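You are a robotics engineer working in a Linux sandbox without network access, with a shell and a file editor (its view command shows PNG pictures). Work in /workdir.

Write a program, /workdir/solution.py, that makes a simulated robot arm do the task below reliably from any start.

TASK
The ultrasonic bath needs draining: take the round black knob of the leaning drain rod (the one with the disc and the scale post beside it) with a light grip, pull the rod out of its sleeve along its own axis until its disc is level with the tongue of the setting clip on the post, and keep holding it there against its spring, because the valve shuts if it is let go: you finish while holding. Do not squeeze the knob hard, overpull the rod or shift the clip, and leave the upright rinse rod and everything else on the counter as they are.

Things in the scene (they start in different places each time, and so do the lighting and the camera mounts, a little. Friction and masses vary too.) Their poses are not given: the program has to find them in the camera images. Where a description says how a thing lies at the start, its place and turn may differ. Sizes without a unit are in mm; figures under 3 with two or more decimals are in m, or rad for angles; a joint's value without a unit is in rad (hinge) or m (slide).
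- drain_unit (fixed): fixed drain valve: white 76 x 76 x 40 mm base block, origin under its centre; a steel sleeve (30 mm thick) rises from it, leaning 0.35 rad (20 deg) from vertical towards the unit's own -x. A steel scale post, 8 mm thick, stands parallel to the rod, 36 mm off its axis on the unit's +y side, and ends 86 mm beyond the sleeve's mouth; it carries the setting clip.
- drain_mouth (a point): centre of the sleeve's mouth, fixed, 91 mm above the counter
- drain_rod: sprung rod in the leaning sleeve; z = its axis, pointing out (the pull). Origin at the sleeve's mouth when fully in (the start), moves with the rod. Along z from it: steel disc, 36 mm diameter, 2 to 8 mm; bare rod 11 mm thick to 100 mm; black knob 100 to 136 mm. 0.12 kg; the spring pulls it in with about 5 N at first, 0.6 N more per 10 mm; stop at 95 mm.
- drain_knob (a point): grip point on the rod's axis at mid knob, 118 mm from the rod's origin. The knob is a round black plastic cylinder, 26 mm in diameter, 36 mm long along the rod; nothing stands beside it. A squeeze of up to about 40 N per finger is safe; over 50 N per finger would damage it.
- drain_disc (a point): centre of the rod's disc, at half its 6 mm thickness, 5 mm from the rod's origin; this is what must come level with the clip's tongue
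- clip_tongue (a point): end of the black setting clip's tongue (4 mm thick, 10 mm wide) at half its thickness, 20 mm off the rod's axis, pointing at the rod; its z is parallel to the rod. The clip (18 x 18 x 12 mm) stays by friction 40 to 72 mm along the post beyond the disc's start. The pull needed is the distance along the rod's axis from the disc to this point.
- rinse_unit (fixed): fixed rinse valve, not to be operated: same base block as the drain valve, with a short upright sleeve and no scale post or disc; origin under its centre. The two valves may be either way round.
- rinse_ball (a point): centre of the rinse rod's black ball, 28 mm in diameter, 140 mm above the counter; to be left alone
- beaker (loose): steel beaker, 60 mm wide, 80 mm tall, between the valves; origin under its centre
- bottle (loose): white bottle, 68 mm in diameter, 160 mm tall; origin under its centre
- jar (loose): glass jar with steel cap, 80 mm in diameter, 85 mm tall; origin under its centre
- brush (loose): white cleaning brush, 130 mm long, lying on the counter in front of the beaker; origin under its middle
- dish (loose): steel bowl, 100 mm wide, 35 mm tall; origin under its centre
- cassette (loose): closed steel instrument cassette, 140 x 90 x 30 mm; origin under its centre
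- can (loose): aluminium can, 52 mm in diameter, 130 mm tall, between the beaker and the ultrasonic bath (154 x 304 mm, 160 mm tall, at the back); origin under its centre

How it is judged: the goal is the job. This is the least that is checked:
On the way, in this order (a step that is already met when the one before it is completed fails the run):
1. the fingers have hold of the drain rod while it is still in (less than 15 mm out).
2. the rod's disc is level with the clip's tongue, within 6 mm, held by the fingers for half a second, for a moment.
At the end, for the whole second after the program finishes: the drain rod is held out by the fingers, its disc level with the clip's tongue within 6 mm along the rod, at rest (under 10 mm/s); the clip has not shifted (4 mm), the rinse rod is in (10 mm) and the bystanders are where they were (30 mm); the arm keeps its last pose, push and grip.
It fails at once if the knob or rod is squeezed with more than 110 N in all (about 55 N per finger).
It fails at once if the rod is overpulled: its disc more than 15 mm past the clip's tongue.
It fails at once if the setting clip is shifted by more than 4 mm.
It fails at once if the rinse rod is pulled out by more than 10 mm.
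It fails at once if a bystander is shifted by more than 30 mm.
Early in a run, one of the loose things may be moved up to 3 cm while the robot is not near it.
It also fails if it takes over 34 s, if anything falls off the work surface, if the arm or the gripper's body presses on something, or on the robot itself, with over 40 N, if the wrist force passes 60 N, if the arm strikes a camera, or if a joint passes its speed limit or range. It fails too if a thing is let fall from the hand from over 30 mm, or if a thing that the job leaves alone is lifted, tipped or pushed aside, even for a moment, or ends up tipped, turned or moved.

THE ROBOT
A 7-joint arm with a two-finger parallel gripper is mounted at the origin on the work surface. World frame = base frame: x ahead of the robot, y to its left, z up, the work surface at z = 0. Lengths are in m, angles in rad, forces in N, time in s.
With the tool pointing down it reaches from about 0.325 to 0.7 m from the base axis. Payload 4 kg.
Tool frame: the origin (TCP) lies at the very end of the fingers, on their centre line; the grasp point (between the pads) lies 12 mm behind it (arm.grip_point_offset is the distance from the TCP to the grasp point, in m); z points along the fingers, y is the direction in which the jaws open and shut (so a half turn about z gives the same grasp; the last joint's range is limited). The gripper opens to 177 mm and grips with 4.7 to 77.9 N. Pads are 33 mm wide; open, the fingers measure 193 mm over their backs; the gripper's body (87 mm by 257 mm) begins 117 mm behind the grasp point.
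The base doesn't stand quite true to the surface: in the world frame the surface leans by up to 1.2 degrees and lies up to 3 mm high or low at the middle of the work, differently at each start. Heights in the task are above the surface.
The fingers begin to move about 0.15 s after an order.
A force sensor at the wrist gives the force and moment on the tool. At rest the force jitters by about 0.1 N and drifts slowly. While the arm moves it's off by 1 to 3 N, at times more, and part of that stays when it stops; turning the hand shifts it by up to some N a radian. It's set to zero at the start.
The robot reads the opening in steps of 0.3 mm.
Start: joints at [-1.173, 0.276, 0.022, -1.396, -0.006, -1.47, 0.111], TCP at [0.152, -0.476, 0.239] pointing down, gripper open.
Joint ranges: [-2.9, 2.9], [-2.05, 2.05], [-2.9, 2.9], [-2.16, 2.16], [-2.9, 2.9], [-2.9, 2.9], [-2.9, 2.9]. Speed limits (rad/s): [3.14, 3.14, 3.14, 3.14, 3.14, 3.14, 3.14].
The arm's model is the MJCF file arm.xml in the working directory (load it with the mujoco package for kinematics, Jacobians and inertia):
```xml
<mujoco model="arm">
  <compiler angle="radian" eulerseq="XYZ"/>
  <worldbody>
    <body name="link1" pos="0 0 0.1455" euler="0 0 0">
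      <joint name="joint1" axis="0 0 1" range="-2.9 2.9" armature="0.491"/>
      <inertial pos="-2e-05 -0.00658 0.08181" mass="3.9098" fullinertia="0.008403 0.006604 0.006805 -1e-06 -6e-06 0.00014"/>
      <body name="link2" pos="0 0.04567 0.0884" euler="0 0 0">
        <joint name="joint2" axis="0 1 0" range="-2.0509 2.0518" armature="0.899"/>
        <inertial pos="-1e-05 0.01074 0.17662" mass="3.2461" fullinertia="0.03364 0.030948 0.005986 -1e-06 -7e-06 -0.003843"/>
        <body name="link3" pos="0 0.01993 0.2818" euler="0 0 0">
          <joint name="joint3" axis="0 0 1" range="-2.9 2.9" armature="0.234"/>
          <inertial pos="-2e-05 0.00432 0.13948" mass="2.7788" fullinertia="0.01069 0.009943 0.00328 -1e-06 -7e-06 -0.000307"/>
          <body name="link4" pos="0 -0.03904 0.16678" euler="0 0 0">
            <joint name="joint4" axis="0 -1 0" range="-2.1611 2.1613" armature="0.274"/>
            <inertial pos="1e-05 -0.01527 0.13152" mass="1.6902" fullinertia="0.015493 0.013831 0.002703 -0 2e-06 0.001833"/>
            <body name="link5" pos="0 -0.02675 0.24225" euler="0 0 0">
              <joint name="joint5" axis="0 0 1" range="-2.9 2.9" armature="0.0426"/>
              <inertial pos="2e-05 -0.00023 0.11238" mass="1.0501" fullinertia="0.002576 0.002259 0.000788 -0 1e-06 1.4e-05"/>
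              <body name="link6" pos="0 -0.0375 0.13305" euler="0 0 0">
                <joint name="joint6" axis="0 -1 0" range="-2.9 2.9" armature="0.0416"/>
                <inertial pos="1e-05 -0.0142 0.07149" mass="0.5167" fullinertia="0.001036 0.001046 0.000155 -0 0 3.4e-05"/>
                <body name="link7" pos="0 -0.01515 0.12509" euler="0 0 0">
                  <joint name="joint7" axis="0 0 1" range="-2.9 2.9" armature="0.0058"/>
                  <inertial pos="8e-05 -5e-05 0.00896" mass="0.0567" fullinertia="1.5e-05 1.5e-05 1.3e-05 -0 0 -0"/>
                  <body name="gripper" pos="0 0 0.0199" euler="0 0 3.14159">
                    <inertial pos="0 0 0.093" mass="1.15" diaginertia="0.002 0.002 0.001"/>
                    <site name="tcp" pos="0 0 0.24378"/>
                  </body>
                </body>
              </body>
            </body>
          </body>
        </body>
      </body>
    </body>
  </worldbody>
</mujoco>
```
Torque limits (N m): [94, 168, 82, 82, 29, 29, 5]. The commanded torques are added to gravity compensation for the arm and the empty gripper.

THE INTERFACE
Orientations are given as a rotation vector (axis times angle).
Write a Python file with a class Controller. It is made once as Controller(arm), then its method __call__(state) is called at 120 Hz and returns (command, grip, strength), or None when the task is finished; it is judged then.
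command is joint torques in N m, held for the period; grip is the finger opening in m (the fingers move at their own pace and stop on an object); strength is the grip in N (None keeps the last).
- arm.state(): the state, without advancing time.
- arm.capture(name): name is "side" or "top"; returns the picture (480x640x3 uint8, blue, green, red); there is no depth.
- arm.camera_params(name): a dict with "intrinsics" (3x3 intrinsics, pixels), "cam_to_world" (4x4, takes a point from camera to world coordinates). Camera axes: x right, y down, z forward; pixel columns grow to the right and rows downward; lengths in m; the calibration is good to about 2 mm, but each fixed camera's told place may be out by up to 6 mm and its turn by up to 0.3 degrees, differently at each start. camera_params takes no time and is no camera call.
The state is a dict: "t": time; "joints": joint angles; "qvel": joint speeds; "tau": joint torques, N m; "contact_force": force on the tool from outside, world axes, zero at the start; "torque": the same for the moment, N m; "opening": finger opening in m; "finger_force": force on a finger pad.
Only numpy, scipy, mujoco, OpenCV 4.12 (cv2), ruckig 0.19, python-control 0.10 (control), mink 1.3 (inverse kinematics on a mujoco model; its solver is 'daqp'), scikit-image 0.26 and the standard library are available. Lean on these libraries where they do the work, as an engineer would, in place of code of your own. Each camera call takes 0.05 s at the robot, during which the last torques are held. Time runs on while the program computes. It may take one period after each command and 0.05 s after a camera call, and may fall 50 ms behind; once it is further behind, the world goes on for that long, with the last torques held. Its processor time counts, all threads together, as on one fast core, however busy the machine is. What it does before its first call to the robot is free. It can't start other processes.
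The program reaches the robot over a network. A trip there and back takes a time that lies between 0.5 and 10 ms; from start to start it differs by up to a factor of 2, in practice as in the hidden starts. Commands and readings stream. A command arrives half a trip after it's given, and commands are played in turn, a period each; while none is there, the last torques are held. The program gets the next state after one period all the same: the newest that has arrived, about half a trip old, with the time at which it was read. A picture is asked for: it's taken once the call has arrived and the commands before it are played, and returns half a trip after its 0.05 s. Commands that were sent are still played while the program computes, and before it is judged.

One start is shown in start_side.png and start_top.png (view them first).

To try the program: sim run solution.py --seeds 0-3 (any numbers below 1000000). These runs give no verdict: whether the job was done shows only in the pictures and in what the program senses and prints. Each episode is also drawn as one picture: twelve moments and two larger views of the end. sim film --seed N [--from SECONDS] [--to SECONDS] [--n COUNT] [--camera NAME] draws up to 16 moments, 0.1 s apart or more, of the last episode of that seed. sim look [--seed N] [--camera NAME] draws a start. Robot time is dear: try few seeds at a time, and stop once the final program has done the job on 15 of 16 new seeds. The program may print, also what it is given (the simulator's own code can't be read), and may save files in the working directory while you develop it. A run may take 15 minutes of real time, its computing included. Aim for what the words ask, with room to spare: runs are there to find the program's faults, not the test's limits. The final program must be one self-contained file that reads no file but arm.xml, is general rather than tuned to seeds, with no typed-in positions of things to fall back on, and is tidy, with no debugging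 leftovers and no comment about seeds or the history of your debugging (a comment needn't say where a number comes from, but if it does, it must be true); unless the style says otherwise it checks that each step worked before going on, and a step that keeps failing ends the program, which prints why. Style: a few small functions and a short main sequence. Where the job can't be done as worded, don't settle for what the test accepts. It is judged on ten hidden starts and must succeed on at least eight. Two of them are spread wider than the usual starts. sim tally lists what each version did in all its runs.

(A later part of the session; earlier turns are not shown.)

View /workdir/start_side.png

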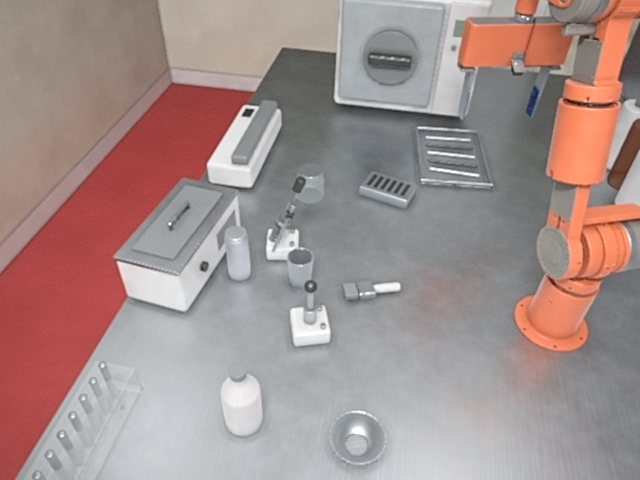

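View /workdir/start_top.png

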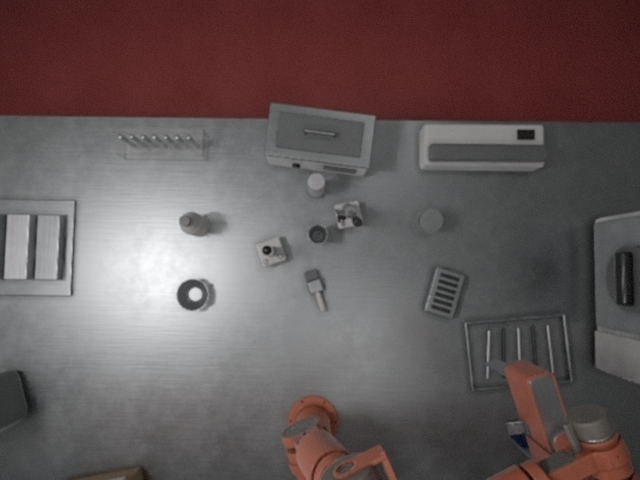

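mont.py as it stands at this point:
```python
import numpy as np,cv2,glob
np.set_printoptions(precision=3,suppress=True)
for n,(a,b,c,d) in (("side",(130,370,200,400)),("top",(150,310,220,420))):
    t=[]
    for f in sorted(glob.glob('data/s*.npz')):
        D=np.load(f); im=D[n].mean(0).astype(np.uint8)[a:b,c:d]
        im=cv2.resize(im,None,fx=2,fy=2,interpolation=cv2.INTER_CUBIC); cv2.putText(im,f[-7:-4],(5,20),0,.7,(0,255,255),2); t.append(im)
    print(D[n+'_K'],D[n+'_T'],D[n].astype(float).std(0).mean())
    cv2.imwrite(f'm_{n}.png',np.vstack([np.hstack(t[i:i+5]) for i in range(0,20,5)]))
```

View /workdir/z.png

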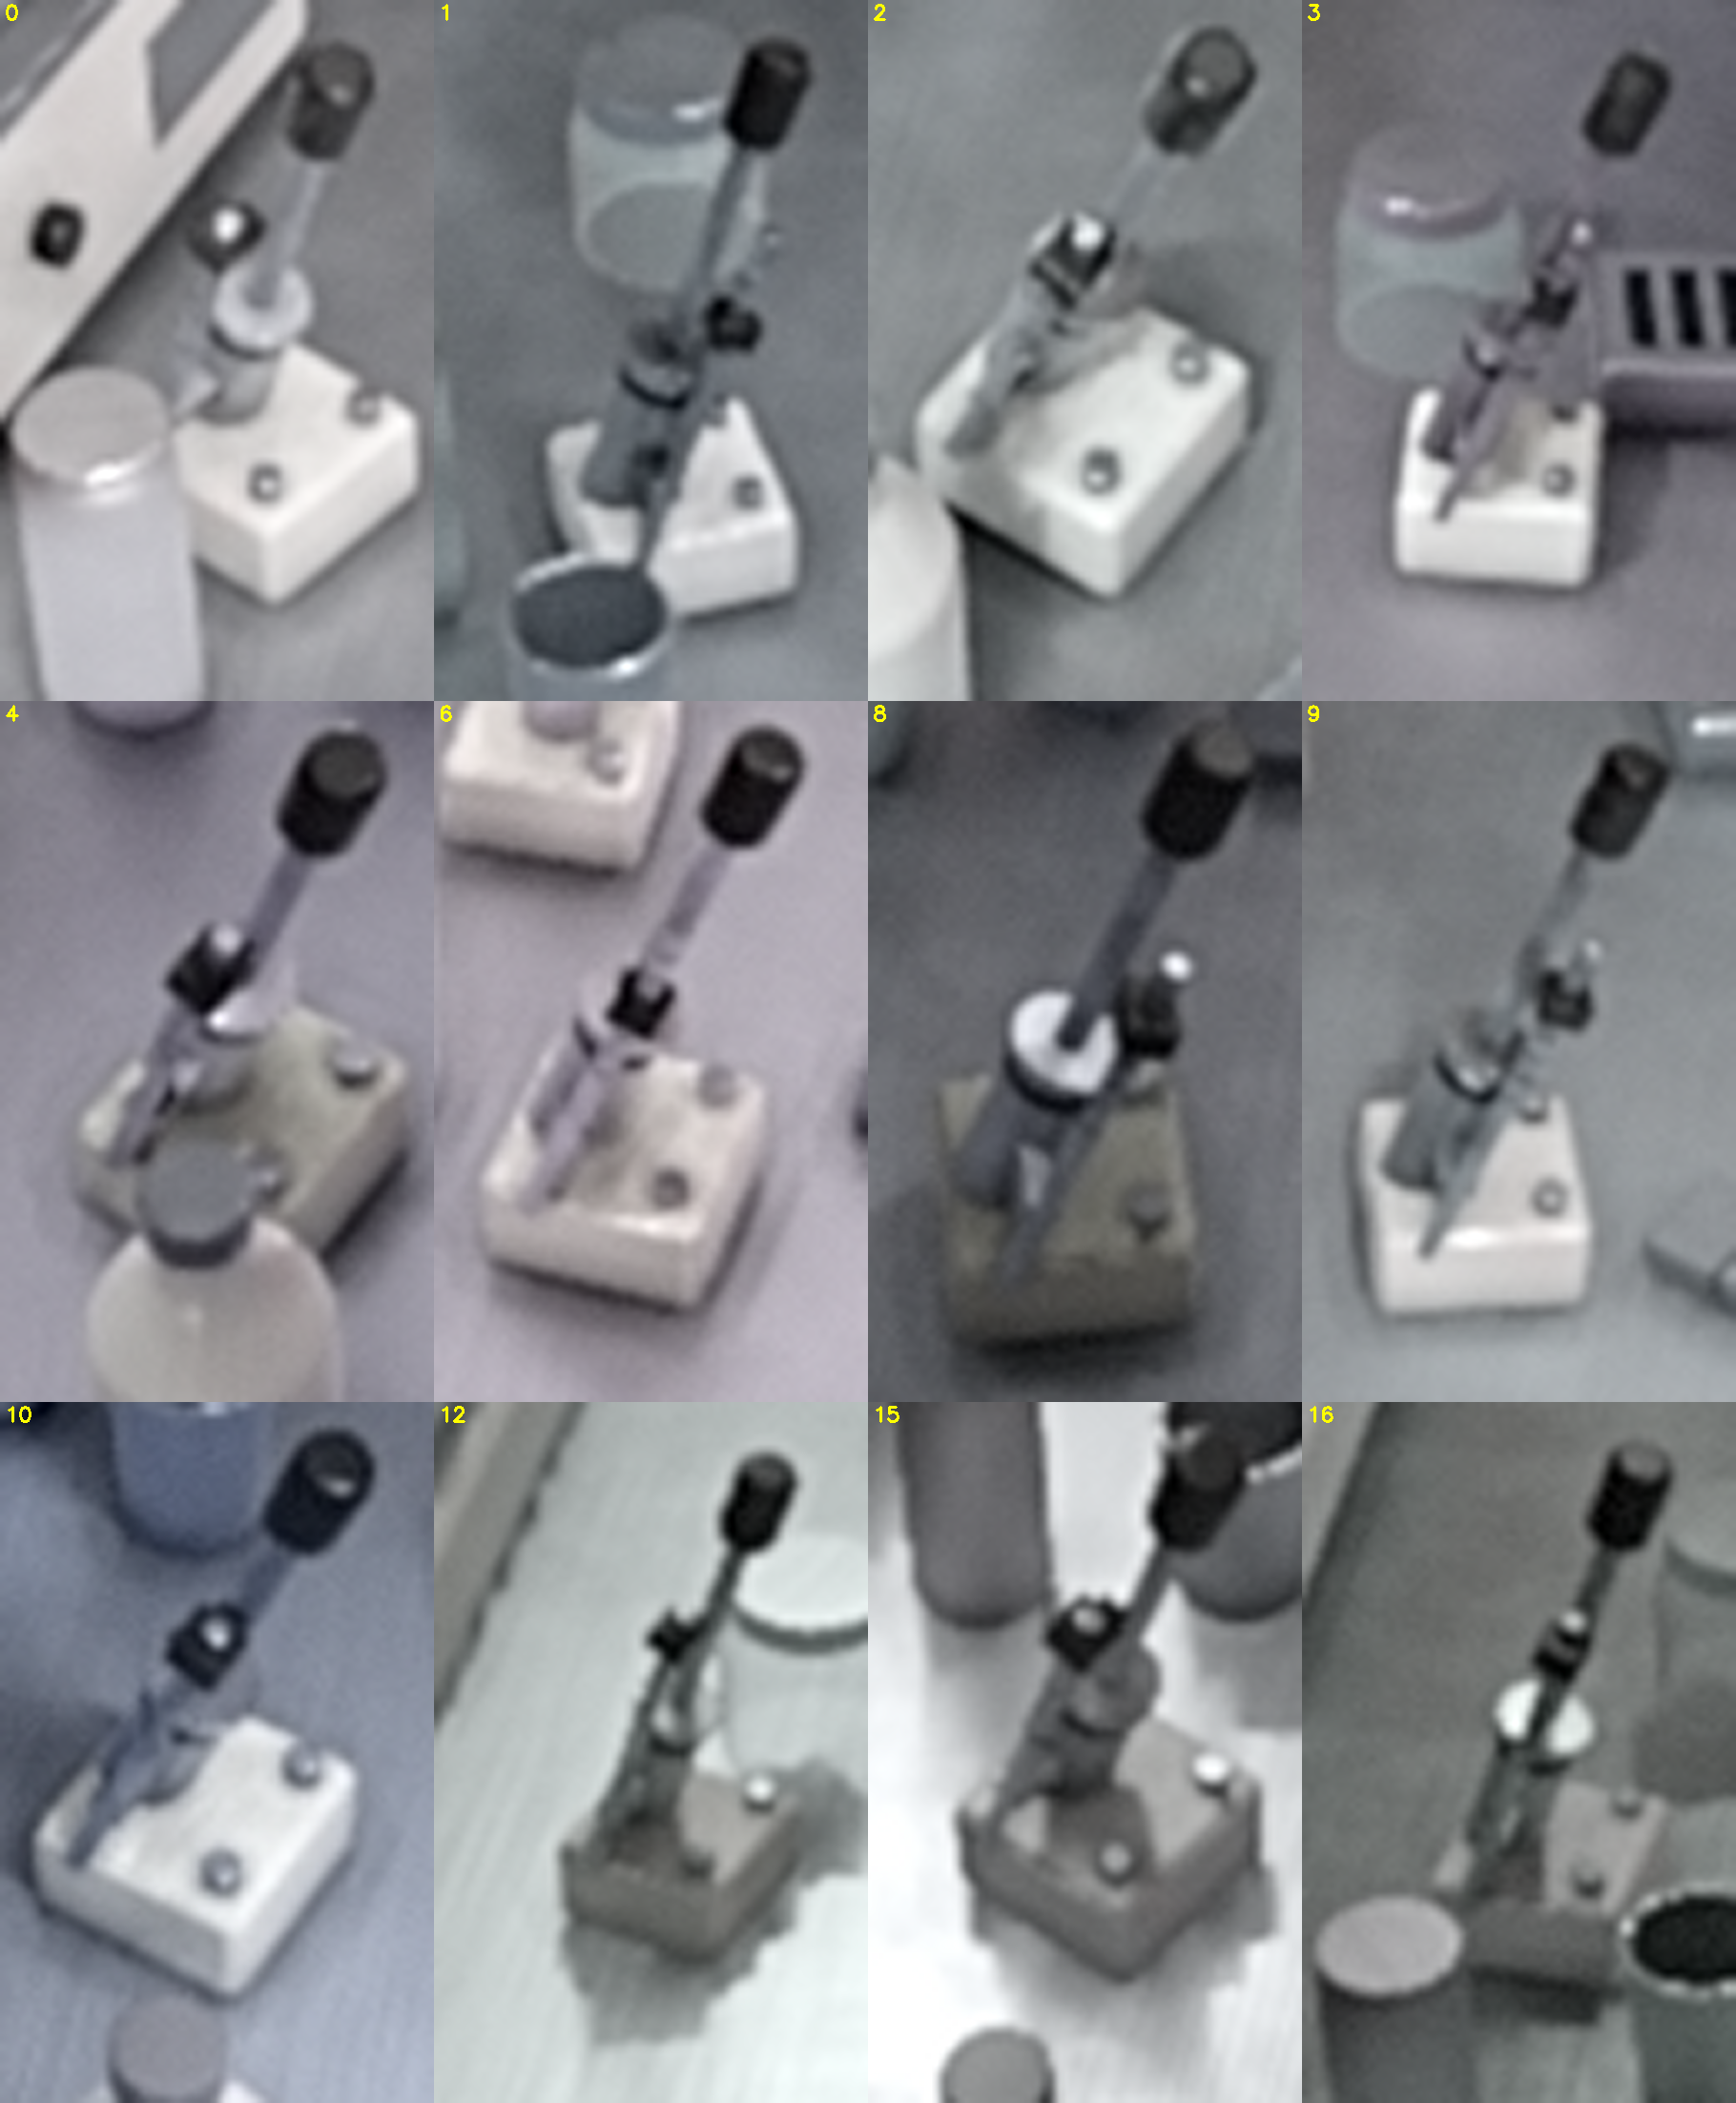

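```bash
cd /workdir; cat > vis.py <<'E'
import cv2
import numpy as np
from scipy.optimize import least_squares
from scipy.spatial.transform import Rotation
from skimage.feature import peak_local_max
cv2.setNumThreads(1)

LEAN = 0.35
MOUTH_HEIGHT = 0.091
KNOB = 0.118
DISC = 0.005
POST = 0.036
KNOB_HEIGHT = MOUTH_HEIGHT + KNOB * np.cos(LEAN)
G = dict(mx=0.0, sx=-0.024, sy=0.024, sr=0.005, sh=0.004, blur=0.8, wide=2.5, cw=0.009, cz=0.0, ch=0.006, kr=0.013, k0=0.1,k1=0.136,bw=0.038, pt=0.086, py=0.036,bz=-0.03,bh=0.005)
FINE = 4

def rod_frame(yaw):
    return Rotation.from_euler("ZY", [yaw, -LEAN]).as_matrix()

def ring(r, z, x=0.0, y=0.0):
    a = np.linspace(0, 2 * np.pi, 16, endpoint=False)
    return np.c_[x + r * np.cos(a), y + r * np.sin(a), np.full(16, z)]

def rect(hx, hy, z, y=0.0):
    return np.array([[hx, y + hy, z], [-hx, y + hy, z], [-hx, y - hy, z], [hx, y - hy, z]])

def unit_patches(knob, yaw, setting, eye, out=0.0):
    R = rod_frame(yaw)
    mouth = knob - KNOB * R[:, 2]
    U = Rotation.from_euler("Z", yaw).as_matrix()
    foot = mouth - U @ [G['mx'], 0, MOUTH_HEIGHT]
    patches = []
    def prism(side, top, lower, upper, frame=R, origin=mouth):
        patches.append((side, np.vstack([lower, upper]) @ frame.T + origin))
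        patches.append((top, upper @ frame.T + origin))
    b=G['bw']
    low, high = (rect(b, b, z) @ U.T + foot for z in (0, 0.04))
    for i in range(4):
        face = np.array([low[i - 1], low[i], high[i - 1], high[i]])
        centre = face.mean(0)
        if (centre - foot)[:2] @ (eye - centre)[:2] > 0:
            patches.append((i+1, face))
    patches.append((5, high))
    for y in (-G['sy'], G['sy']):
        prism(6, 7, ring(G['sr'], 0.04, G['sx'], y), ring(G['sr'], 0.04+G['sh'], G['sx'], y), U, foot)
    def rooted(r, y=0.0):
        p = ring(r, 0, 0, y)
        p[:, 2] = (0.04 - MOUTH_HEIGHT - p[:, 0] * np.sin(LEAN)) / np.cos(LEAN)
        return p
    clip = DISC + setting + G['cz']
    P=G['py']
    prism(8, 9, rooted(0.015), ring(0.015, 0))
    prism(10, 11, ring(0.018, out + 0.002), ring(0.018, out + 0.008))
    prism(12, 12, ring(0.0055, out + 0.008), ring(0.0055, out + 0.1))
    prism(13, 13, rooted(0.004, P), ring(0.004, clip, 0, P))
    prism(15, 16, rect(0.005, 0.004, clip - 0.002, 0.024), rect(0.005, 0.004, clip + 0.002, 0.024))
    prism(15, 16, rect(G['cw'], G['cw'], clip - G['ch'], P), rect(G['cw'], G['cw'], clip + G['ch'], P))
    prism(13, 14, ring(0.004, clip + G['ch'], 0, P), ring(0.004, G['pt'], 0, P))
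    prism(15, 16, ring(G['kr'], out + G['k0']), ring(G['kr'], out + G['k1']))
    return patches
NL=17

class View:
    def __init__(self, pictures, params):
        self.gray = np.mean(pictures, axis=(0, 3), dtype=np.float32)
        pose = np.asarray(params["cam_to_world"])
        self.eye = pose[:3, 3]
        self.matrix = np.asarray(params["intrinsics"]) @ pose[:3, :3].T
    def project(self, points):
        p = (points - self.eye) @ self.matrix.T
        return p[..., :2] / p[..., 2:]

def knob_candidates(views, count=4):
    grid = np.stack(np.meshgrid(np.arange(0.25, 0.8, 0.002), np.arange(-0.45, 0.45, 0.002), [KNOB_HEIGHT]), -1)[:, :, 0]
    scores=[]; darks=[]
    for v in views:
        log = np.log(v.gray + 5)
        g=cv2.GaussianBlur(log,(0,0),2)
        dark = cv2.medianBlur(cv2.normalize(log,None,0,255,cv2.NORM_MINMAX).astype(np.uint8),25)/255*np.ptp(log)+log.min()-g
        dark=cv2.GaussianBlur(dark.astype(np.float32),(0,0),2)
        darks.append(dark)
        uv = v.project(grid).astype(np.float32)
        scores.append(cv2.remap(cv2.dilate(dark,np.ones((5,5))), uv, None, cv2.INTER_LINEAR).clip(0))
    score = cv2.GaussianBlur(np.sqrt(scores[0]*scores[1]),(0,0),1.5)
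    res=[]
    for i,j in peak_local_max(score, min_distance=6, num_peaks=count):
        k=grid[i,j]; sh=[]
        for v,d in zip(views,darks):
            uv=v.project(k); u,w=np.round(uv).astype(int)
            a,b=np.unravel_index(d[w-4:w+5,u-4:u+5].argmax(),(9,9))
            sh.append(np.array([u+b-4,w+a-4])-uv)
        res.append((k,np.array(sh),score[i,j]))
    return res

def detail(a):
    return a - cv2.GaussianBlur(a, (0, 0), G['wide'])

class Window:
    def __init__(self, view, knob, yaws):
        self.view=view
        uv=np.vstack([view.project(p) for y in yaws for _,p in unit_patches(knob,y,0.056,view.eye)])
        self.lo=np.maximum(uv.min(0)-9,0).astype(int); hi=np.minimum(uv.max(0)+9,view.gray.shape[::-1]).astype(int)
        self.crop=view.gray[self.lo[1]:hi[1],self.lo[0]:hi[0]]
        self.h,self.w=self.crop.shape
        self.target=detail(self.crop).ravel()
        self.scale=self.target.std()
        self.cell=np.kron(np.arange(self.h*self.w).reshape(self.h,self.w),np.ones((FINE,FINE),int))*NL
    def cover(self,knob,yaw,setting,shift,out=0.):
        lab=np.zeros(self.cell.shape,np.uint8)
        for l,p in unit_patches(knob,yaw,setting,self.view.eye,out):
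            uv=(self.view.project(p)+shift-self.lo+0.5)*FINE-0.5
            cv2.fillConvexPoly(lab,cv2.convexHull(np.round(uv*16).astype(np.int32)),l,shift=4)
        c=np.bincount((self.cell+lab).ravel(),minlength=self.h*self.w*NL).astype(np.float32).reshape(self.h,self.w,NL)[...,1:]/FINE**2
        return cv2.GaussianBlur(c,(0,0),G['blur'])
    def residual(self,*a,show=False):
        c=self.cover(*a)
        A=detail(c).reshape(-1,NL-1)
        s=np.linalg.solve(A.T@A+0.02*np.eye(NL-1),A.T@self.target)
        if show: return c@s,s
        return (self.target-A@s)/self.scale
def rho(r): return np.log1p((r/0.7)**2).sum()

def fit(views, verbose=False):
    best=[]
    for k,sh,sc in knob_candidates(views):
        yaws=np.radians(np.arange(-72,73,6))
        W=[Window(v,k,yaws[::4]) for v in views]
        gain=[sum(1-(w.residual(k,y,0.056,s)**2).mean() for w,s in zip(W,sh)) for y in yaws]
        best.append((max(gain),k,sh,yaws[np.argmax(gain)],sc))
    if verbose: print([(round(float(b[0]),2),round(float(b[4]),2)) for b in best])
    _,k,sh,yaw,_=max(best,key=lambda b:b[0])
    W=[Window(v,k,[yaw-.15,yaw+.15]) for v in views]
    x=np.r_[yaw,0.056,sh.ravel()]
    step=np.array([0.02,0.001,.3,.3,.3,.3])
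    def res(x): return np.concatenate([w.residual(k,x[0],x[1],s) for w,s in zip(W,x[2:].reshape(2,2))])
    def jac(x): return np.column_stack([(res(x+d)-res(x-d))/(2*d.sum()) for d in np.diag(step)])
    ds=np.arange(0.036,0.0751,0.0015)
    for it in range(2):
        cs=[rho(res(np.r_[x[0],d,x[2:]])) for d in ds]
        x[1]=ds[np.argmin(cs)]
        for _ in range(5):
            r=res(x);J=jac(x);w=1/(1+(r/.7)**2)
            x=x-np.clip(np.linalg.solve(J.T@(J*w[:,None]),J.T@(w*r))*1.3,-3*step,3*step)
    return k,x,W,np.array(cs),ds
E
cat > tv.py <<'E'
import os; os.environ['OMP_NUM_THREADS']=os.environ['OPENBLAS_NUM_THREADS']='1'
import sys,time,glob,pickle
from vis import *
np.set_printoptions(precision=3,suppress=True,linewidth=200)
def load(f):
    D=np.load(f); return [View(D[n],dict(intrinsics=D[n+'_K'],cam_to_world=D[n+'_T'])) for n in('side','top')]
def tile(k,x,W,name):
    o=np.zeros((560,380,3),np.uint8);y=0
    for w,s in zip(W,x[2:6].reshape(2,2)):
        m,_=w.residual(k,x[0],x[1],s,show=True)
        m=m+cv2.GaussianBlur(w.crop-m,(0,0),6)
        a=np.hstack([w.crop,m]); a=((a-w.crop.min())/np.ptp(w.crop)*255)
        a=cv2.resize(a,None,fx=3.2,fy=3.2,interpolation=cv2.INTER_CUBIC).clip(0,255)[:560-y,:380]
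        o[y:y+a.shape[0],:a.shape[1]]=a[...,None]; y+=a.shape[0]
        if y>=560: break
    cv2.putText(o,name,(3,15),0,.55,(0,255,255),2); return o
def one(f):
    V=load(f);t=time.process_time();k,x,W,cs,ds=fit(V,True)
    per=[ds[np.argmin([rho(w.residual(k,x[0],d,s)) for d in ds])]*1e3 for w,s in zip(W,x[2:].reshape(2,2))]
    print(f,k,'yaw %.1f d %.1f'%(np.degrees(x[0]),x[1]*1e3),np.array(per),x[2:],'t %.1f'%(time.process_time()-t),flush=True)
    return f,k,x,tile(k,x,W,f[-7:-4]+' %.1f'%(x[1]*1e3))
if __name__=='__main__':
    from multiprocessing import Pool
    R=Pool(4).map(one,sorted(glob.glob('data/s*.npz')))
    pickle.dump([r[:3] for r in R],open('fits.pkl','wb'))
    t=[r[3] for r in R]
    for p in range(0,len(t),10): cv2.imwrite(f'fit{p//10}.png',np.vstack([np.hstack(t[i:i+5]) for i in (p,p+5)]))
E
python tv.py
```

View /workdir/fit0.png

View /workdir/fit1.png

```text
[(0.37, 0.52), (0.05, 0.28), (0.1, 0.2), (0.09, 0.19)]
data/s006.npz [0.52  0.062 0.202] yaw -7.1 d 49.1 [49.5 43.5] [1.63  1.063 0.464 1.82 ] t 1.1
[(0.52, 0.36), (0.06, 0.26), (0.06, 0.2), (0.13, 0.19)]
data/s000.npz [0.638 0.042 0.202] yaw -28.2 d 72.1 [75. 72.] [ 1.694  2.045 -0.529 -1.016] t 1.1
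[(0.36, 0.57), (0.13, 0.27), (0.12, 0.26), (0.08, 0.26)]
data/s002.npz [0.496 0.248 0.202] yaw -22.8 d 57.1 [55.5 63. ] [-0.816 -0.012  1.5   -0.215] t 1.2
[(0.45, 0.49), (0.06, 0.38), (0.1, 0.23), (0.12, 0.22)]
data/s004.npz [0.552 0.234 0.202] yaw -24.7 d 58.7 [58.5 57. ] [ 1.587 -0.516  0.634  1.501] t 1.2
[(0.5, 0.32), (0.09, 0.23), (0.14, 0.22), (0.1, 0.2)]
data/s005.npz [ 0.584 -0.18   0.202] yaw -11.9 d 77.8 [75. 60.] [-0.852  2.885  0.23   1.387] t 1.0
[(0.5, 0.55), (0.2, 0.38), (0.14, 0.3), (0.11, 0.3)]
data/s001.npz [ 0.554 -0.102  0.202] yaw 25.9 d 45.6 [46.5 39. ] [ 0.802 -0.68   0.248  2.661] t 1.1
[(0.19, 0.37), (0.3, 0.34), (0.12, 0.21), (0.09, 0.2)]
data/s007.npz [0.536 0.194 0.202] yaw 76.6 d 78.5 [49.5 75. ] [ 1.002 -4.783 -1.577 -2.299] t 1.2
[(0.29, 0.44), (0.05, 0.35), (0.22, 0.26), (0.03, 0.25)]
data/s003.npz [ 0.47  -0.252  0.202] yaw 4.6 d 45.8 [46.5 36. ] [-1.423  1.013  0.972 -1.063] t 1.3
[(0.31, 0.28), (0.05, 0.21), (0.12, 0.19), (0.06, 0.19)]
data/s010.npz [0.518 0.204 0.202] yaw -20.6 d 75.3 [75. 72.] [ 1.192  3.439 -0.112  0.709] t 1.2
[(0.52, 0.89), (0.12, 0.51), (0.12, 0.44), (0.09, 0.31)]
data/s012.npz [ 0.606 -0.212  0.202] yaw -17.3 d 69.0 [69. 75.] [-1.391 -1.622  0.072  0.202] t 1.2
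[(0.58, 0.51), (0.06, 0.31), (0.08, 0.18), (0.12, 0.18)]
data/s008.npz [0.496 0.19  0.202] yaw 17.9 d 58.9 [61.5 55.5] [-0.119  1.154  1.88  -0.214] t 1.2
[(0.6, 0.9), (0.08, 0.43), (0.15, 0.43), (0.07, 0.41)]
data/s014.npz [ 0.624 -0.174  0.202] yaw 18.7 d 61.7 [61.5 63. ] [-0.991 -1.626 -0.545  0.654] t 1.1
[(0.43, 0.55), (0.13, 0.29), (0.08, 0.22), (0.14, 0.21)]
data/s013.npz [ 0.452 -0.154  0.202] yaw -14.3 d 71.3 [75. 66.] [ 1.512 -0.227 -0.547 -1.697] t 1.1
[(0.57, 0.43), (0.06, 0.25), (0.18, 0.22), (0.04, 0.18)]
data/s011.npz [0.534 0.068 0.202] yaw -27.2 d 58.7 [63. 57.] [-2.069 -0.784  1.609  2.767] t 1.1
[(0.56, 0.53), (0.19, 0.45), (0.14, 0.18), (0.09, 0.17)]
data/s009.npz [ 0.478 -0.054  0.202] yaw 15.1 d 58.0 [58.5 52.5] [0.878 3.815 0.611 0.128] t 1.2
[(0.45, 0.57), (0.07, 0.48), (0.13, 0.39), (0.08, 0.36)]
data/s015.npz [0.564 0.168 0.202] yaw -24.4 d 64.5 [69.  64.5] [ 1.531 -0.92   1.691  0.024] t 1.1
[(0.45, 0.89), (0.28, 0.41), (0.08, 0.3), (0.2, 0.29)]
data/s016.npz [ 0.598 -0.188  0.202] yaw -7.7 d 65.9 [66. 63.] [-0.418 -2.     0.81   2.441] t 1.0
[(0.55, 0.48), (0.04, 0.28), (0.22, 0.24), (0.06, 0.24)]
data/s018.npz [ 0.49  -0.064  0.202] yaw -23.6 d 42.4 [45. 36.] [-0.578  1.87   0.757 -0.193] t 1.1
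[(0.53, 0.85), (0.07, 0.56), (0.11, 0.36), (0.05, 0.28)]
data/s019.npz [ 0.564 -0.124  0.202] yaw -24.0 d 72.6 [73.5 69. ] [-0.545 -0.415  0.218 -0.781] t 1.1
[(0.48, 0.33), (0.09, 0.23), (0.07, 0.18), (0.07, 0.16)]
data/s017.npz [0.614 0.124 0.202] yaw -7.1 d 42.0 [40.5 42. ] [-0.314 -3.172 -1.313  2.273] t 1.2
```

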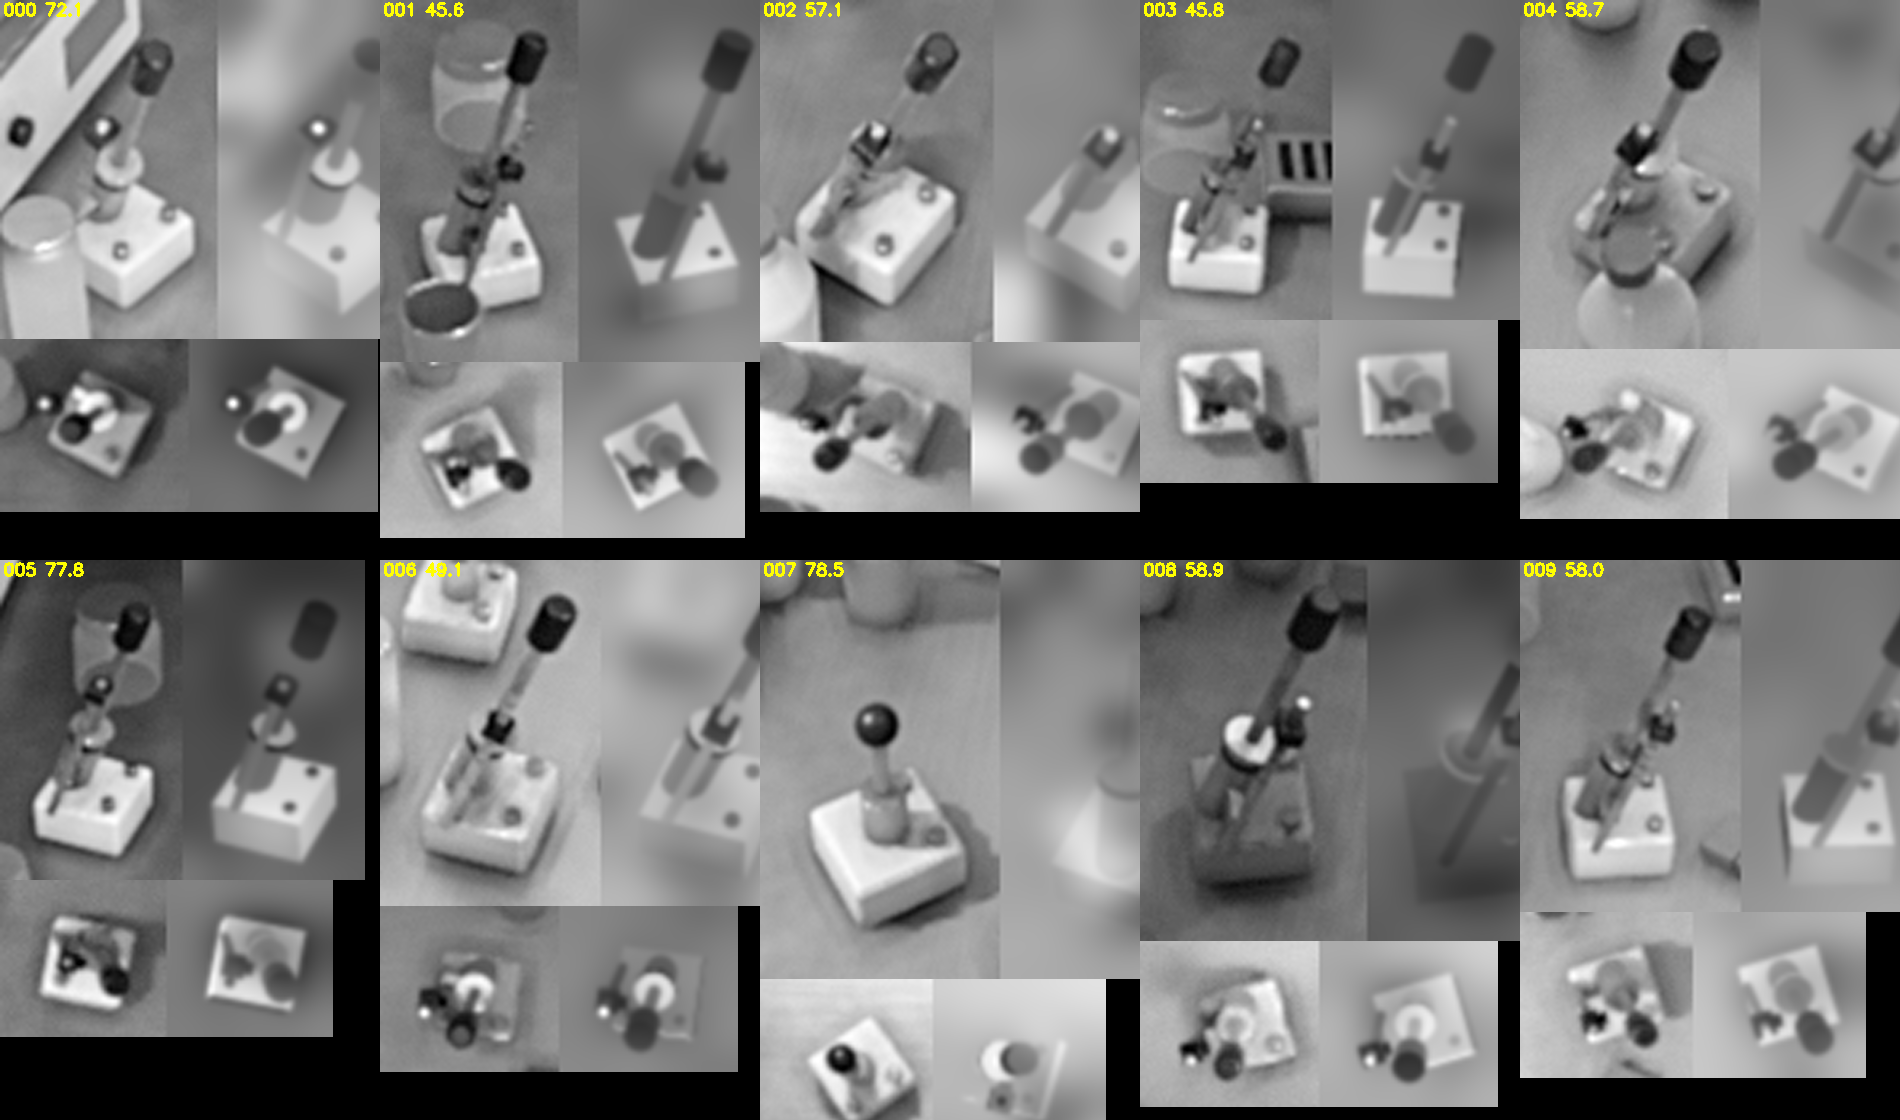

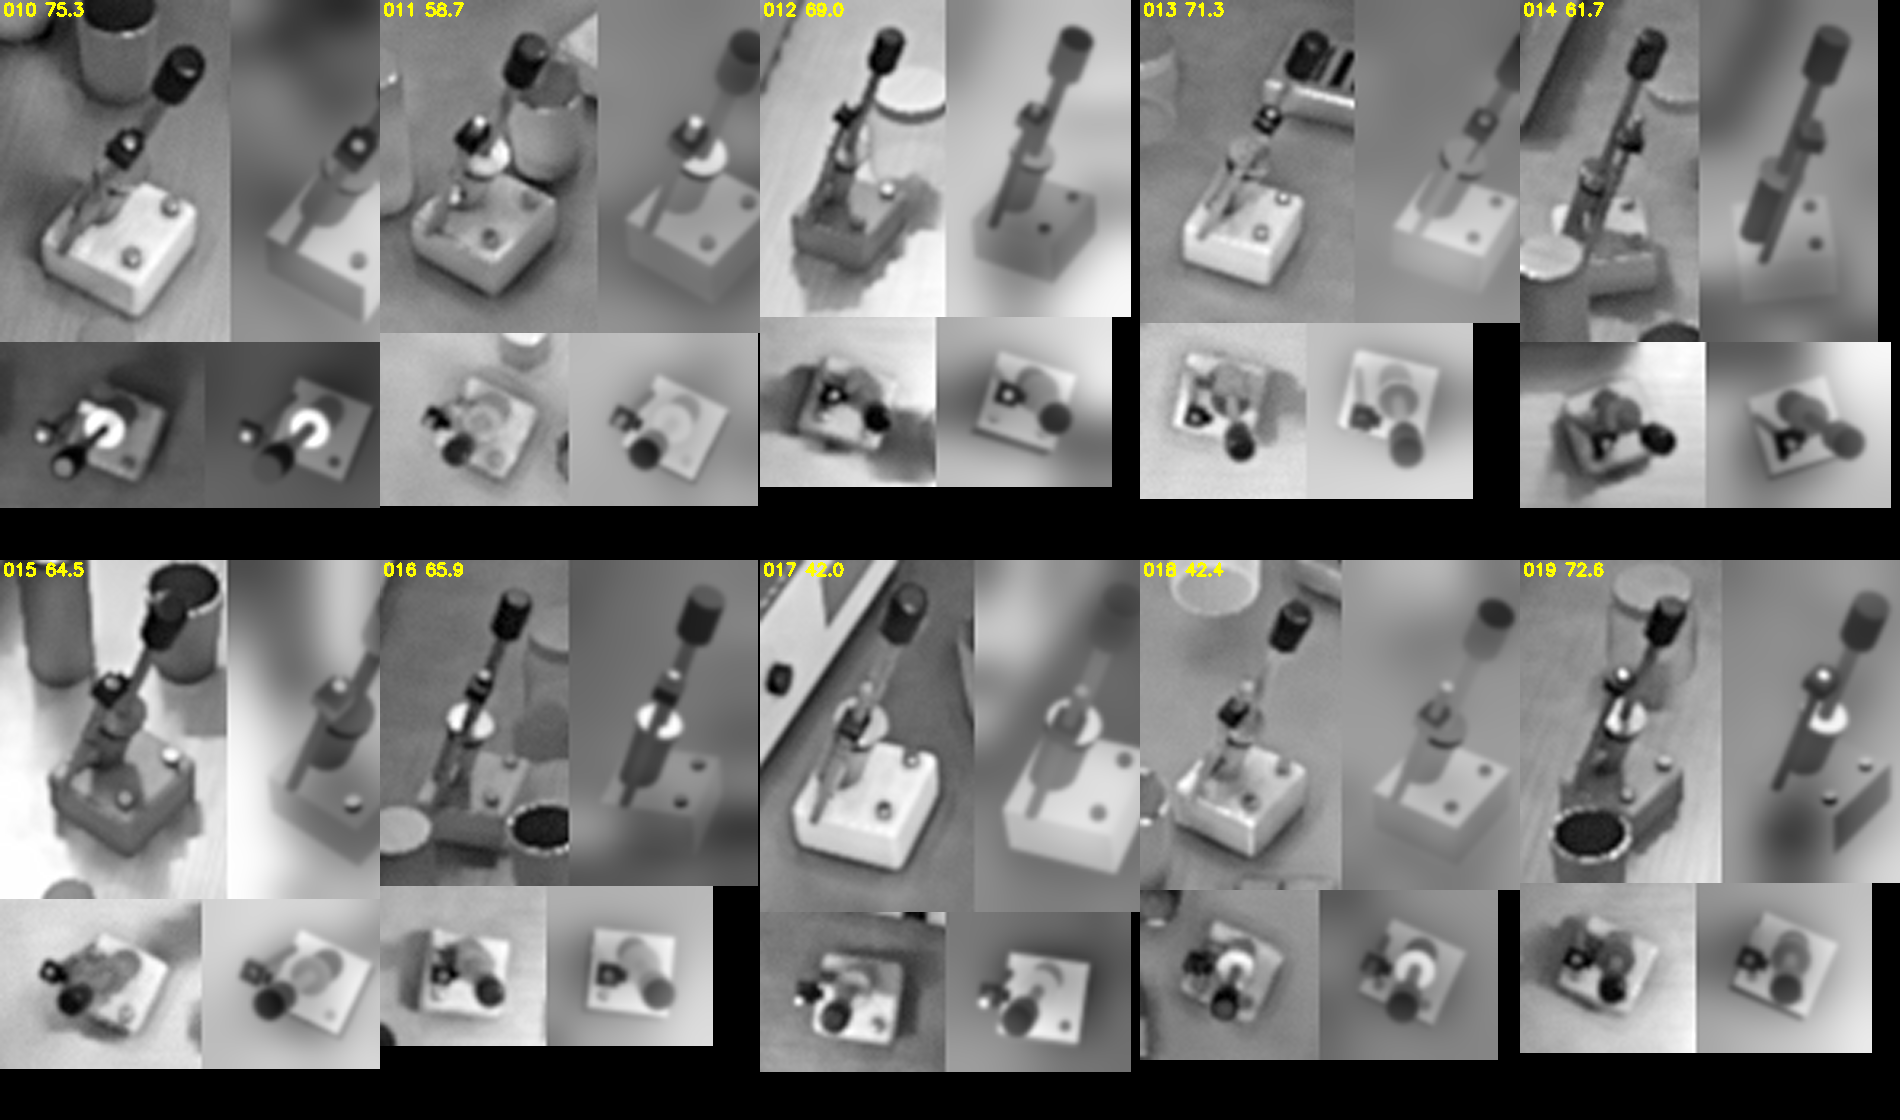

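```bash
cd /workdir; python - <<'E'
s=open('vis.py').read()
s=s.replace('''def rod_frame(yaw):
    return Rotation.from_euler("ZY", [yaw, -LEAN]).as_matrix()
''','''LEAN_R=Rotation.from_euler("Y",-LEAN).as_matrix()
''')
s=s.replace("    R = rod_frame(yaw)\n","    U = Rotation.from_euler('zxy',yaw).as_matrix(); R=U@LEAN_R\n").replace('    U = Rotation.from_euler("Z", yaw).as_matrix()\n','')
s=s.replace("bz=-0.03,bh=0.005","bz=-0.025,bh=0.005,bx=0.003,sharp=0.3,bt=0.04,b0=0.0,slr=0.015,rr=0.0055,pr=0.004,dr=0.018,d0=0.002,d1=0.008,tz=0.0,tw=0.005,cy=0.0,cwy=0.009,gap=-0.001")
s=s.replace("for z in (0, 0.04))","for z in (G['b0'], G['bt']))").replace("rooted(0.015), ring(0.015, 0))","rooted(G['slr']), ring(G['slr'], G['gap']))\n    prism(17,17,rect(G['bx'],0.009,G['bz']-G['bh'],0.024),rect(G['bx'],0.009,G['bz']+G['bh'],0.024))")
s=s.replace("ring(0.018, out + 0.002), ring(0.018, out + 0.008)","ring(G['dr'], out + G['d0']), ring(G['dr'], out + G['d1'])").replace("ring(0.0055,","ring(G['rr'],").replace("rooted(0.004","rooted(G['pr']").replace("ring(0.004,","ring(G['pr'],")
s=s.replace("rect(0.005, 0.004, clip - 0.002, 0.024), rect(0.005, 0.004, clip + 0.002, 0.024)","rect(G['tw'], 0.004, clip+G['tz'] - 0.002, 0.024), rect(G['tw'], 0.004, clip+G['tz'] + 0.002, 0.024)")
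s=s.replace("rect(G['cw'], G['cw'], clip - G['ch'], P), rect(G['cw'], G['cw'], clip + G['ch'], P)","rect(G['cw'], G['cwy'], clip - G['ch'], P+G['cy']), rect(G['cw'], G['cwy'], clip + G['ch'], P+G['cy'])")
s=s.replace("NL=17","NL=18")
s=s.replace("unit_patches(knob,y,0.056,view.eye)","unit_patches(knob,[y,0,0],0.056,view.eye)")
s=s.replace("return cv2.GaussianBlur(c,(0,0),G['blur'])","return cv2.GaussianBlur(c,(5,5),G['blur'] if self.view.eye[1]>.4 else G['blur2'])").replace("blur=0.8,","blur=0.7,blur2=0.8,")
s=s[:s.index("def fit(")]+'''
STEP=np.array([0.02,0.005,0.005,0.001,.3,.3,.3,.3])
PRIOR=np.array([0,1,1,0,0,0,0,0])*(3/0.012)**2
def res(W,k,x): return np.concatenate([w.residual(k,x[:3],x[3],s) for w,s in zip(W,x[4:].reshape(2,2))])
def jac(W,k,x,free=range(8)): return np.column_stack([(res(W,k,x+d)-res(W,k,x-d))/(2*d.sum()) for d in np.diag(STEP)[list(free)]])
def refine(W,k,x,n,free=range(8)):
    free=list(free);x=x.copy()
    for _ in range(n):
        r=res(W,k,x);J=jac(W,k,x,free);w=1/(1+(r/.7)**2)
        x[free]-=np.clip(np.linalg.solve(J.T@(J*w[:,None])+np.diag(PRIOR[free]),J.T@(w*r)+(PRIOR*x)[free])*1.3,-3*STEP[free],3*STEP[free])
    return x
def fit(views, verbose=False):
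    best=[]
    for k,sh,sc in knob_candidates(views):
        yaws=np.radians(np.arange(-64,65,8))
        W=[Window(v,k,yaws[::4]) for v in views]
        xs=[np.r_[y,0,0,0.056,sh.ravel()] for y in yaws]
        x=min(xs,key=lambda x:(res(W,k,x)**2).sum())
        W=[Window(v,k,[x[0]-.15,x[0]+.15]) for v in views]
        x=refine(W,k,x,4,[0,4,5,6,7])
        gain=[1-(w.residual(k,x[:3],x[3],s)**2).mean() for w,s in zip(W,x[4:].reshape(2,2))]
        best.append((np.sqrt(np.prod(gain)),k,x,W,sc))
    if verbose: print([(round(float(b[0]),2),round(float(b[4]),2)) for b in best])
    _,k,x,W,_=max(best,key=lambda b:b[0])
    ds=np.arange(0.036,0.0751,0.0015)
    for it in range(2):
        cs=[rho(res(W,k,np.r_[x[:3],d,x[4:]])) for d in ds]
        x[3]=ds[np.argmin(cs)]
        x=refine(W,k,x,5)
    return k,x,W,np.array(cs),ds
'''
open('vis.py','w').write(s)
s=open('tv.py').read()
s=s.replace("x[2:6]","x[4:]").replace("x[2:]","x[4:]").replace("k,x[0],x[1],s","k,x[:3],x[3],s").replace("k,x[0],d,s","k,x[:3],d,s").replace("x[1]*1e3","x[3]*1e3").replace("np.array(per),","np.array(per),np.degrees(x[1:3]),")
open('tv.py','w').write(s)
E
python tv.py
cat > cal.py <<'E'
from tv import *
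import vis
from multiprocessing import Pool
names=sys.argv[1].split(',')
st=np.array([0.1 if n.startswith('blur') else 0.0007 for n in names])
def one(a):
    (f,k,x),g=a; G.update(g)
    W=[Window(v,k,[x[0]-.15,x[0]+.15]) for v in load(f)]
    x=refine(W,k,x,2); r=res(W,k,x); J=jac(W,k,x); w=1/(1+(r/.7)**2); C=[]
    for n,s in zip(names,st):
        G[n]=g[n]+s;a=res(W,k,x);G[n]=g[n]-s;b=res(W,k,x);G[n]=g[n];C.append((a-b)/2)
    C=np.array(C).T; H=J.T@(J*w[:,None])+np.diag(PRIOR); B=J.T@(C*w[:,None]); S=np.linalg.solve(H,B)
    return (f,k,x),C.T@(C*w[:,None])-B.T@S, C.T@(w*r)-S.T@(J.T@(w*r)+PRIOR*x),rho(r)
F=pickle.load(open('fits.pkl','rb'))
with Pool(4) as P:
  for it in range(10):
    R=P.map(one,[(f,dict(G)) for f in F]);F=[r[0] for r in R]
    d=-np.linalg.solve(sum(r[1] for r in R)+np.eye(len(names))*3,sum(r[2] for r in R))
    for n,v in zip(names,np.clip(d*1.5,-2,2)*st): G[n]+=v
    print(sum(r[3] for r in R))
print({n:round(float(G[n]),4) for n in names})
print(np.array([f[2][3] for f in F])*1e3); print(np.degrees([f[2][1:3] for f in F]).mean(0))
E
python cal.py mx,sx,sy,sr,sh,blur,blur2,cw,cwy,cy,ch,kr,k0,k1,bw,pt,py,bz,bh,bx,bt,b0,slr,rr,pr,dr,d0,tz,tw,gap
```

```text
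[(0.26, 0.57), (0.09, 0.27), (0.09, 0.26), (0.06, 0.26)]
data/s002.npz [0.496 0.248 0.202] yaw -22.6 d 56.9 [54.  64.5] [0.208 0.411] [-1.169 -0.435  1.676 -0.59 ] t 2.2
[(0.25, 0.49), (0.06, 0.38), (0.08, 0.23), (0.05, 0.22)]
data/s004.npz [0.552 0.234 0.202] yaw -23.8 d 57.9 [58.5 55.5] [-0.737  0.827] [ 1.359 -0.832  0.437  1.124] t 2.5
[(0.29, 0.52), (0.04, 0.28), (0.04, 0.2), (0.04, 0.19)]
data/s006.npz [0.52  0.062 0.202] yaw -6.6 d 49.5 [49.5 42. ] [-0.278  0.669] [1.135 1.01  0.373 1.723] t 2.7
[(0.1, 0.36), (0.03, 0.26), (0.05, 0.2), (0.03, 0.19)]
data/s000.npz [0.638 0.042 0.202] yaw -28.3 d 76.5 [73.5 75. ] [-0.054 -0.213] [ 1.83   2.104 -0.605 -0.919] t 3.1
[(0.19, 0.44), (0.01, 0.35), (0.12, 0.26), (0.07, 0.25)]
data/s003.npz [ 0.47  -0.252  0.202] yaw 4.2 d 46.1 [45.  37.5] [-0.246 -0.315] [-1.205  1.171  1.347 -0.255] t 2.0
[(0.37, 0.32), (0.06, 0.23), (0.1, 0.22), (0.06, 0.2)]
data/s005.npz [ 0.584 -0.18   0.202] yaw -11.9 d 76.4 [75.  67.5] [0.48 0.67] [-1.228  2.187  0.536  0.633] t 2.1
[(0.15, 0.37), (0.11, 0.34), (0.06, 0.21), (0.01, 0.2)]
data/s007.npz [ 0.468 -0.082  0.202] yaw -15.1 d 56.4 [57.  52.5] [0.087 0.021] [-1.859  1.228  2.397 -0.361] t 2.6
[(0.27, 0.55), (0.08, 0.38), (0.06, 0.3), (0.1, 0.3)]
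data/s001.npz [ 0.554 -0.102  0.202] yaw 24.5 d 46.2 [46.5 43.5] [-0.118  1.427] [-0.243 -0.571 -0.714  1.638] t 3.0
[(0.26, 0.51), (0.04, 0.31), (0.06, 0.18), (0.05, 0.18)]
data/s008.npz [0.496 0.19  0.202] yaw 17.8 d 57.8 [61.5 55.5] [-0.531  0.616] [ 0.237  0.343  1.787 -0.361] t 2.2
[(0.23, 0.28), (0.03, 0.21), (0.05, 0.19), (0.04, 0.19)]
data/s010.npz [0.518 0.204 0.202] yaw -19.6 d 76.6 [75. 75.] [0.028 0.424] [ 0.811  3.227  1.437 -0.869] t 2.1
[(0.32, 0.89), (0.04, 0.51), (0.04, 0.44), (0.04, 0.31)]
data/s012.npz [ 0.606 -0.212  0.202] yaw -17.2 d 69.5 [69. 75.] [-0.079  0.143] [-1.462 -1.713  0.062  0.085] t 1.9
[(0.4, 0.53), (0.1, 0.45), (0.07, 0.18), (0.04, 0.17)]
data/s009.npz [ 0.478 -0.054  0.202] yaw 15.0 d 59.4 [60. 57.] [-0.018  0.854] [ 0.023  4.088  0.472 -0.671] t 2.1
[(0.4, 0.43), (0.03, 0.25), (0.09, 0.22), (0.03, 0.18)]
data/s011.npz [0.534 0.068 0.202] yaw -27.1 d 57.6 [64.5 57. ] [-0.518  0.27 ] [-2.394 -0.543  1.248  2.592] t 2.1
[(0.37, 0.9), (0.05, 0.43), (0.1, 0.43), (0.06, 0.41)]
data/s014.npz [ 0.624 -0.174  0.202] yaw 18.6 d 62.0 [61.5 64.5] [-0.291  0.394] [-1.382 -1.443 -0.832  0.376] t 2.8
[(0.23, 0.55), (0.05, 0.29), (0.06, 0.22), (0.04, 0.21)]
data/s013.npz [ 0.452 -0.154  0.202] yaw -15.0 d 75.6 [75. 72.] [0.743 0.723] [ 1.411 -0.541 -0.904 -2.694] t 2.4
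[(0.35, 0.48), (0.02, 0.28), (0.12, 0.24), (0.05, 0.24)]
data/s018.npz [ 0.49  -0.064  0.202] yaw -23.6 d 42.0 [45. 36.] [ 0.037 -0.022] [-0.568  1.792  0.764 -0.22 ] t 2.0
[(0.38, 0.89), (0.09, 0.41), (0.04, 0.3), (0.06, 0.29)]
data/s016.npz [ 0.598 -0.188  0.202] yaw -7.5 d 66.1 [66. 66.] [-0.062  0.57 ] [-0.799 -2.135  0.72   2.001] t 2.3
[(0.21, 0.57), (0.05, 0.48), (0.06, 0.39), (0.05, 0.36)]
data/s015.npz [0.564 0.168 0.202] yaw -24.2 d 66.1 [69.  64.5] [-0.087  0.406] [ 1.206 -1.114  1.691 -0.296] t 3.0
[(0.41, 0.85), (0.06, 0.56), (0.03, 0.36), (0.06, 0.28)]
data/s019.npz [ 0.564 -0.124  0.202] yaw -24.0 d 71.3 [72.  70.5] [1.021 0.109] [-0.454 -0.941  0.987 -0.956] t 2.1
[(0.3, 0.33), (0.06, 0.23), (0.03, 0.18), (0.01, 0.16)]
data/s017.npz [0.614 0.124 0.202] yaw -7.3 d 43.3 [43.5 45. ] [0.091 0.235] [-0.502 -3.358 -1.182  1.902] t 2.9
86893.86272792149
78837.67623099036
71510.4954260411
67521.86353158418
65820.19944985556
65214.31378250994
65124.18980556843
64920.74371943757
65015.730800344834
64906.1985396253
{'mx': 0.0006, 'sx': -0.0235, 'sy': 0.0239, 'sr': 0.0063, 'sh': 0.0076, 'blur': 0.7051, 'blur2': 0.8415, 'cw': 0.0075, 'cwy': 0.0077, 'cy': 0.0002, 'ch': 0.0057, 'kr': 0.0108, 'k0': 0.1033, 'k1': 0.135, 'bw': 0.0363, 'pt': 0.0859, 'py': 0.0354, 'bz': -0.0265, 'bh': 0.0021, 'bx': 0.0059, 'bt': 0.0381, 'b0': 0.0045, 'slr': 0.0145, 'rr': 0.0043, 'pr': 0.0033, 'dr': 0.0175, 'd0': 0.0028, 'tz': -0.0018, 'tw': 0.0036, 'gap': -0.0072}
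[72.675 42.945 62.516 46.544 59.741 74.842 45.686 56.805 56.101 55.883 71.763 62.306 69.088 72.369 60.712 74.718 65.056 43.727 45.844 70.485]
[0.124 0.062]
```

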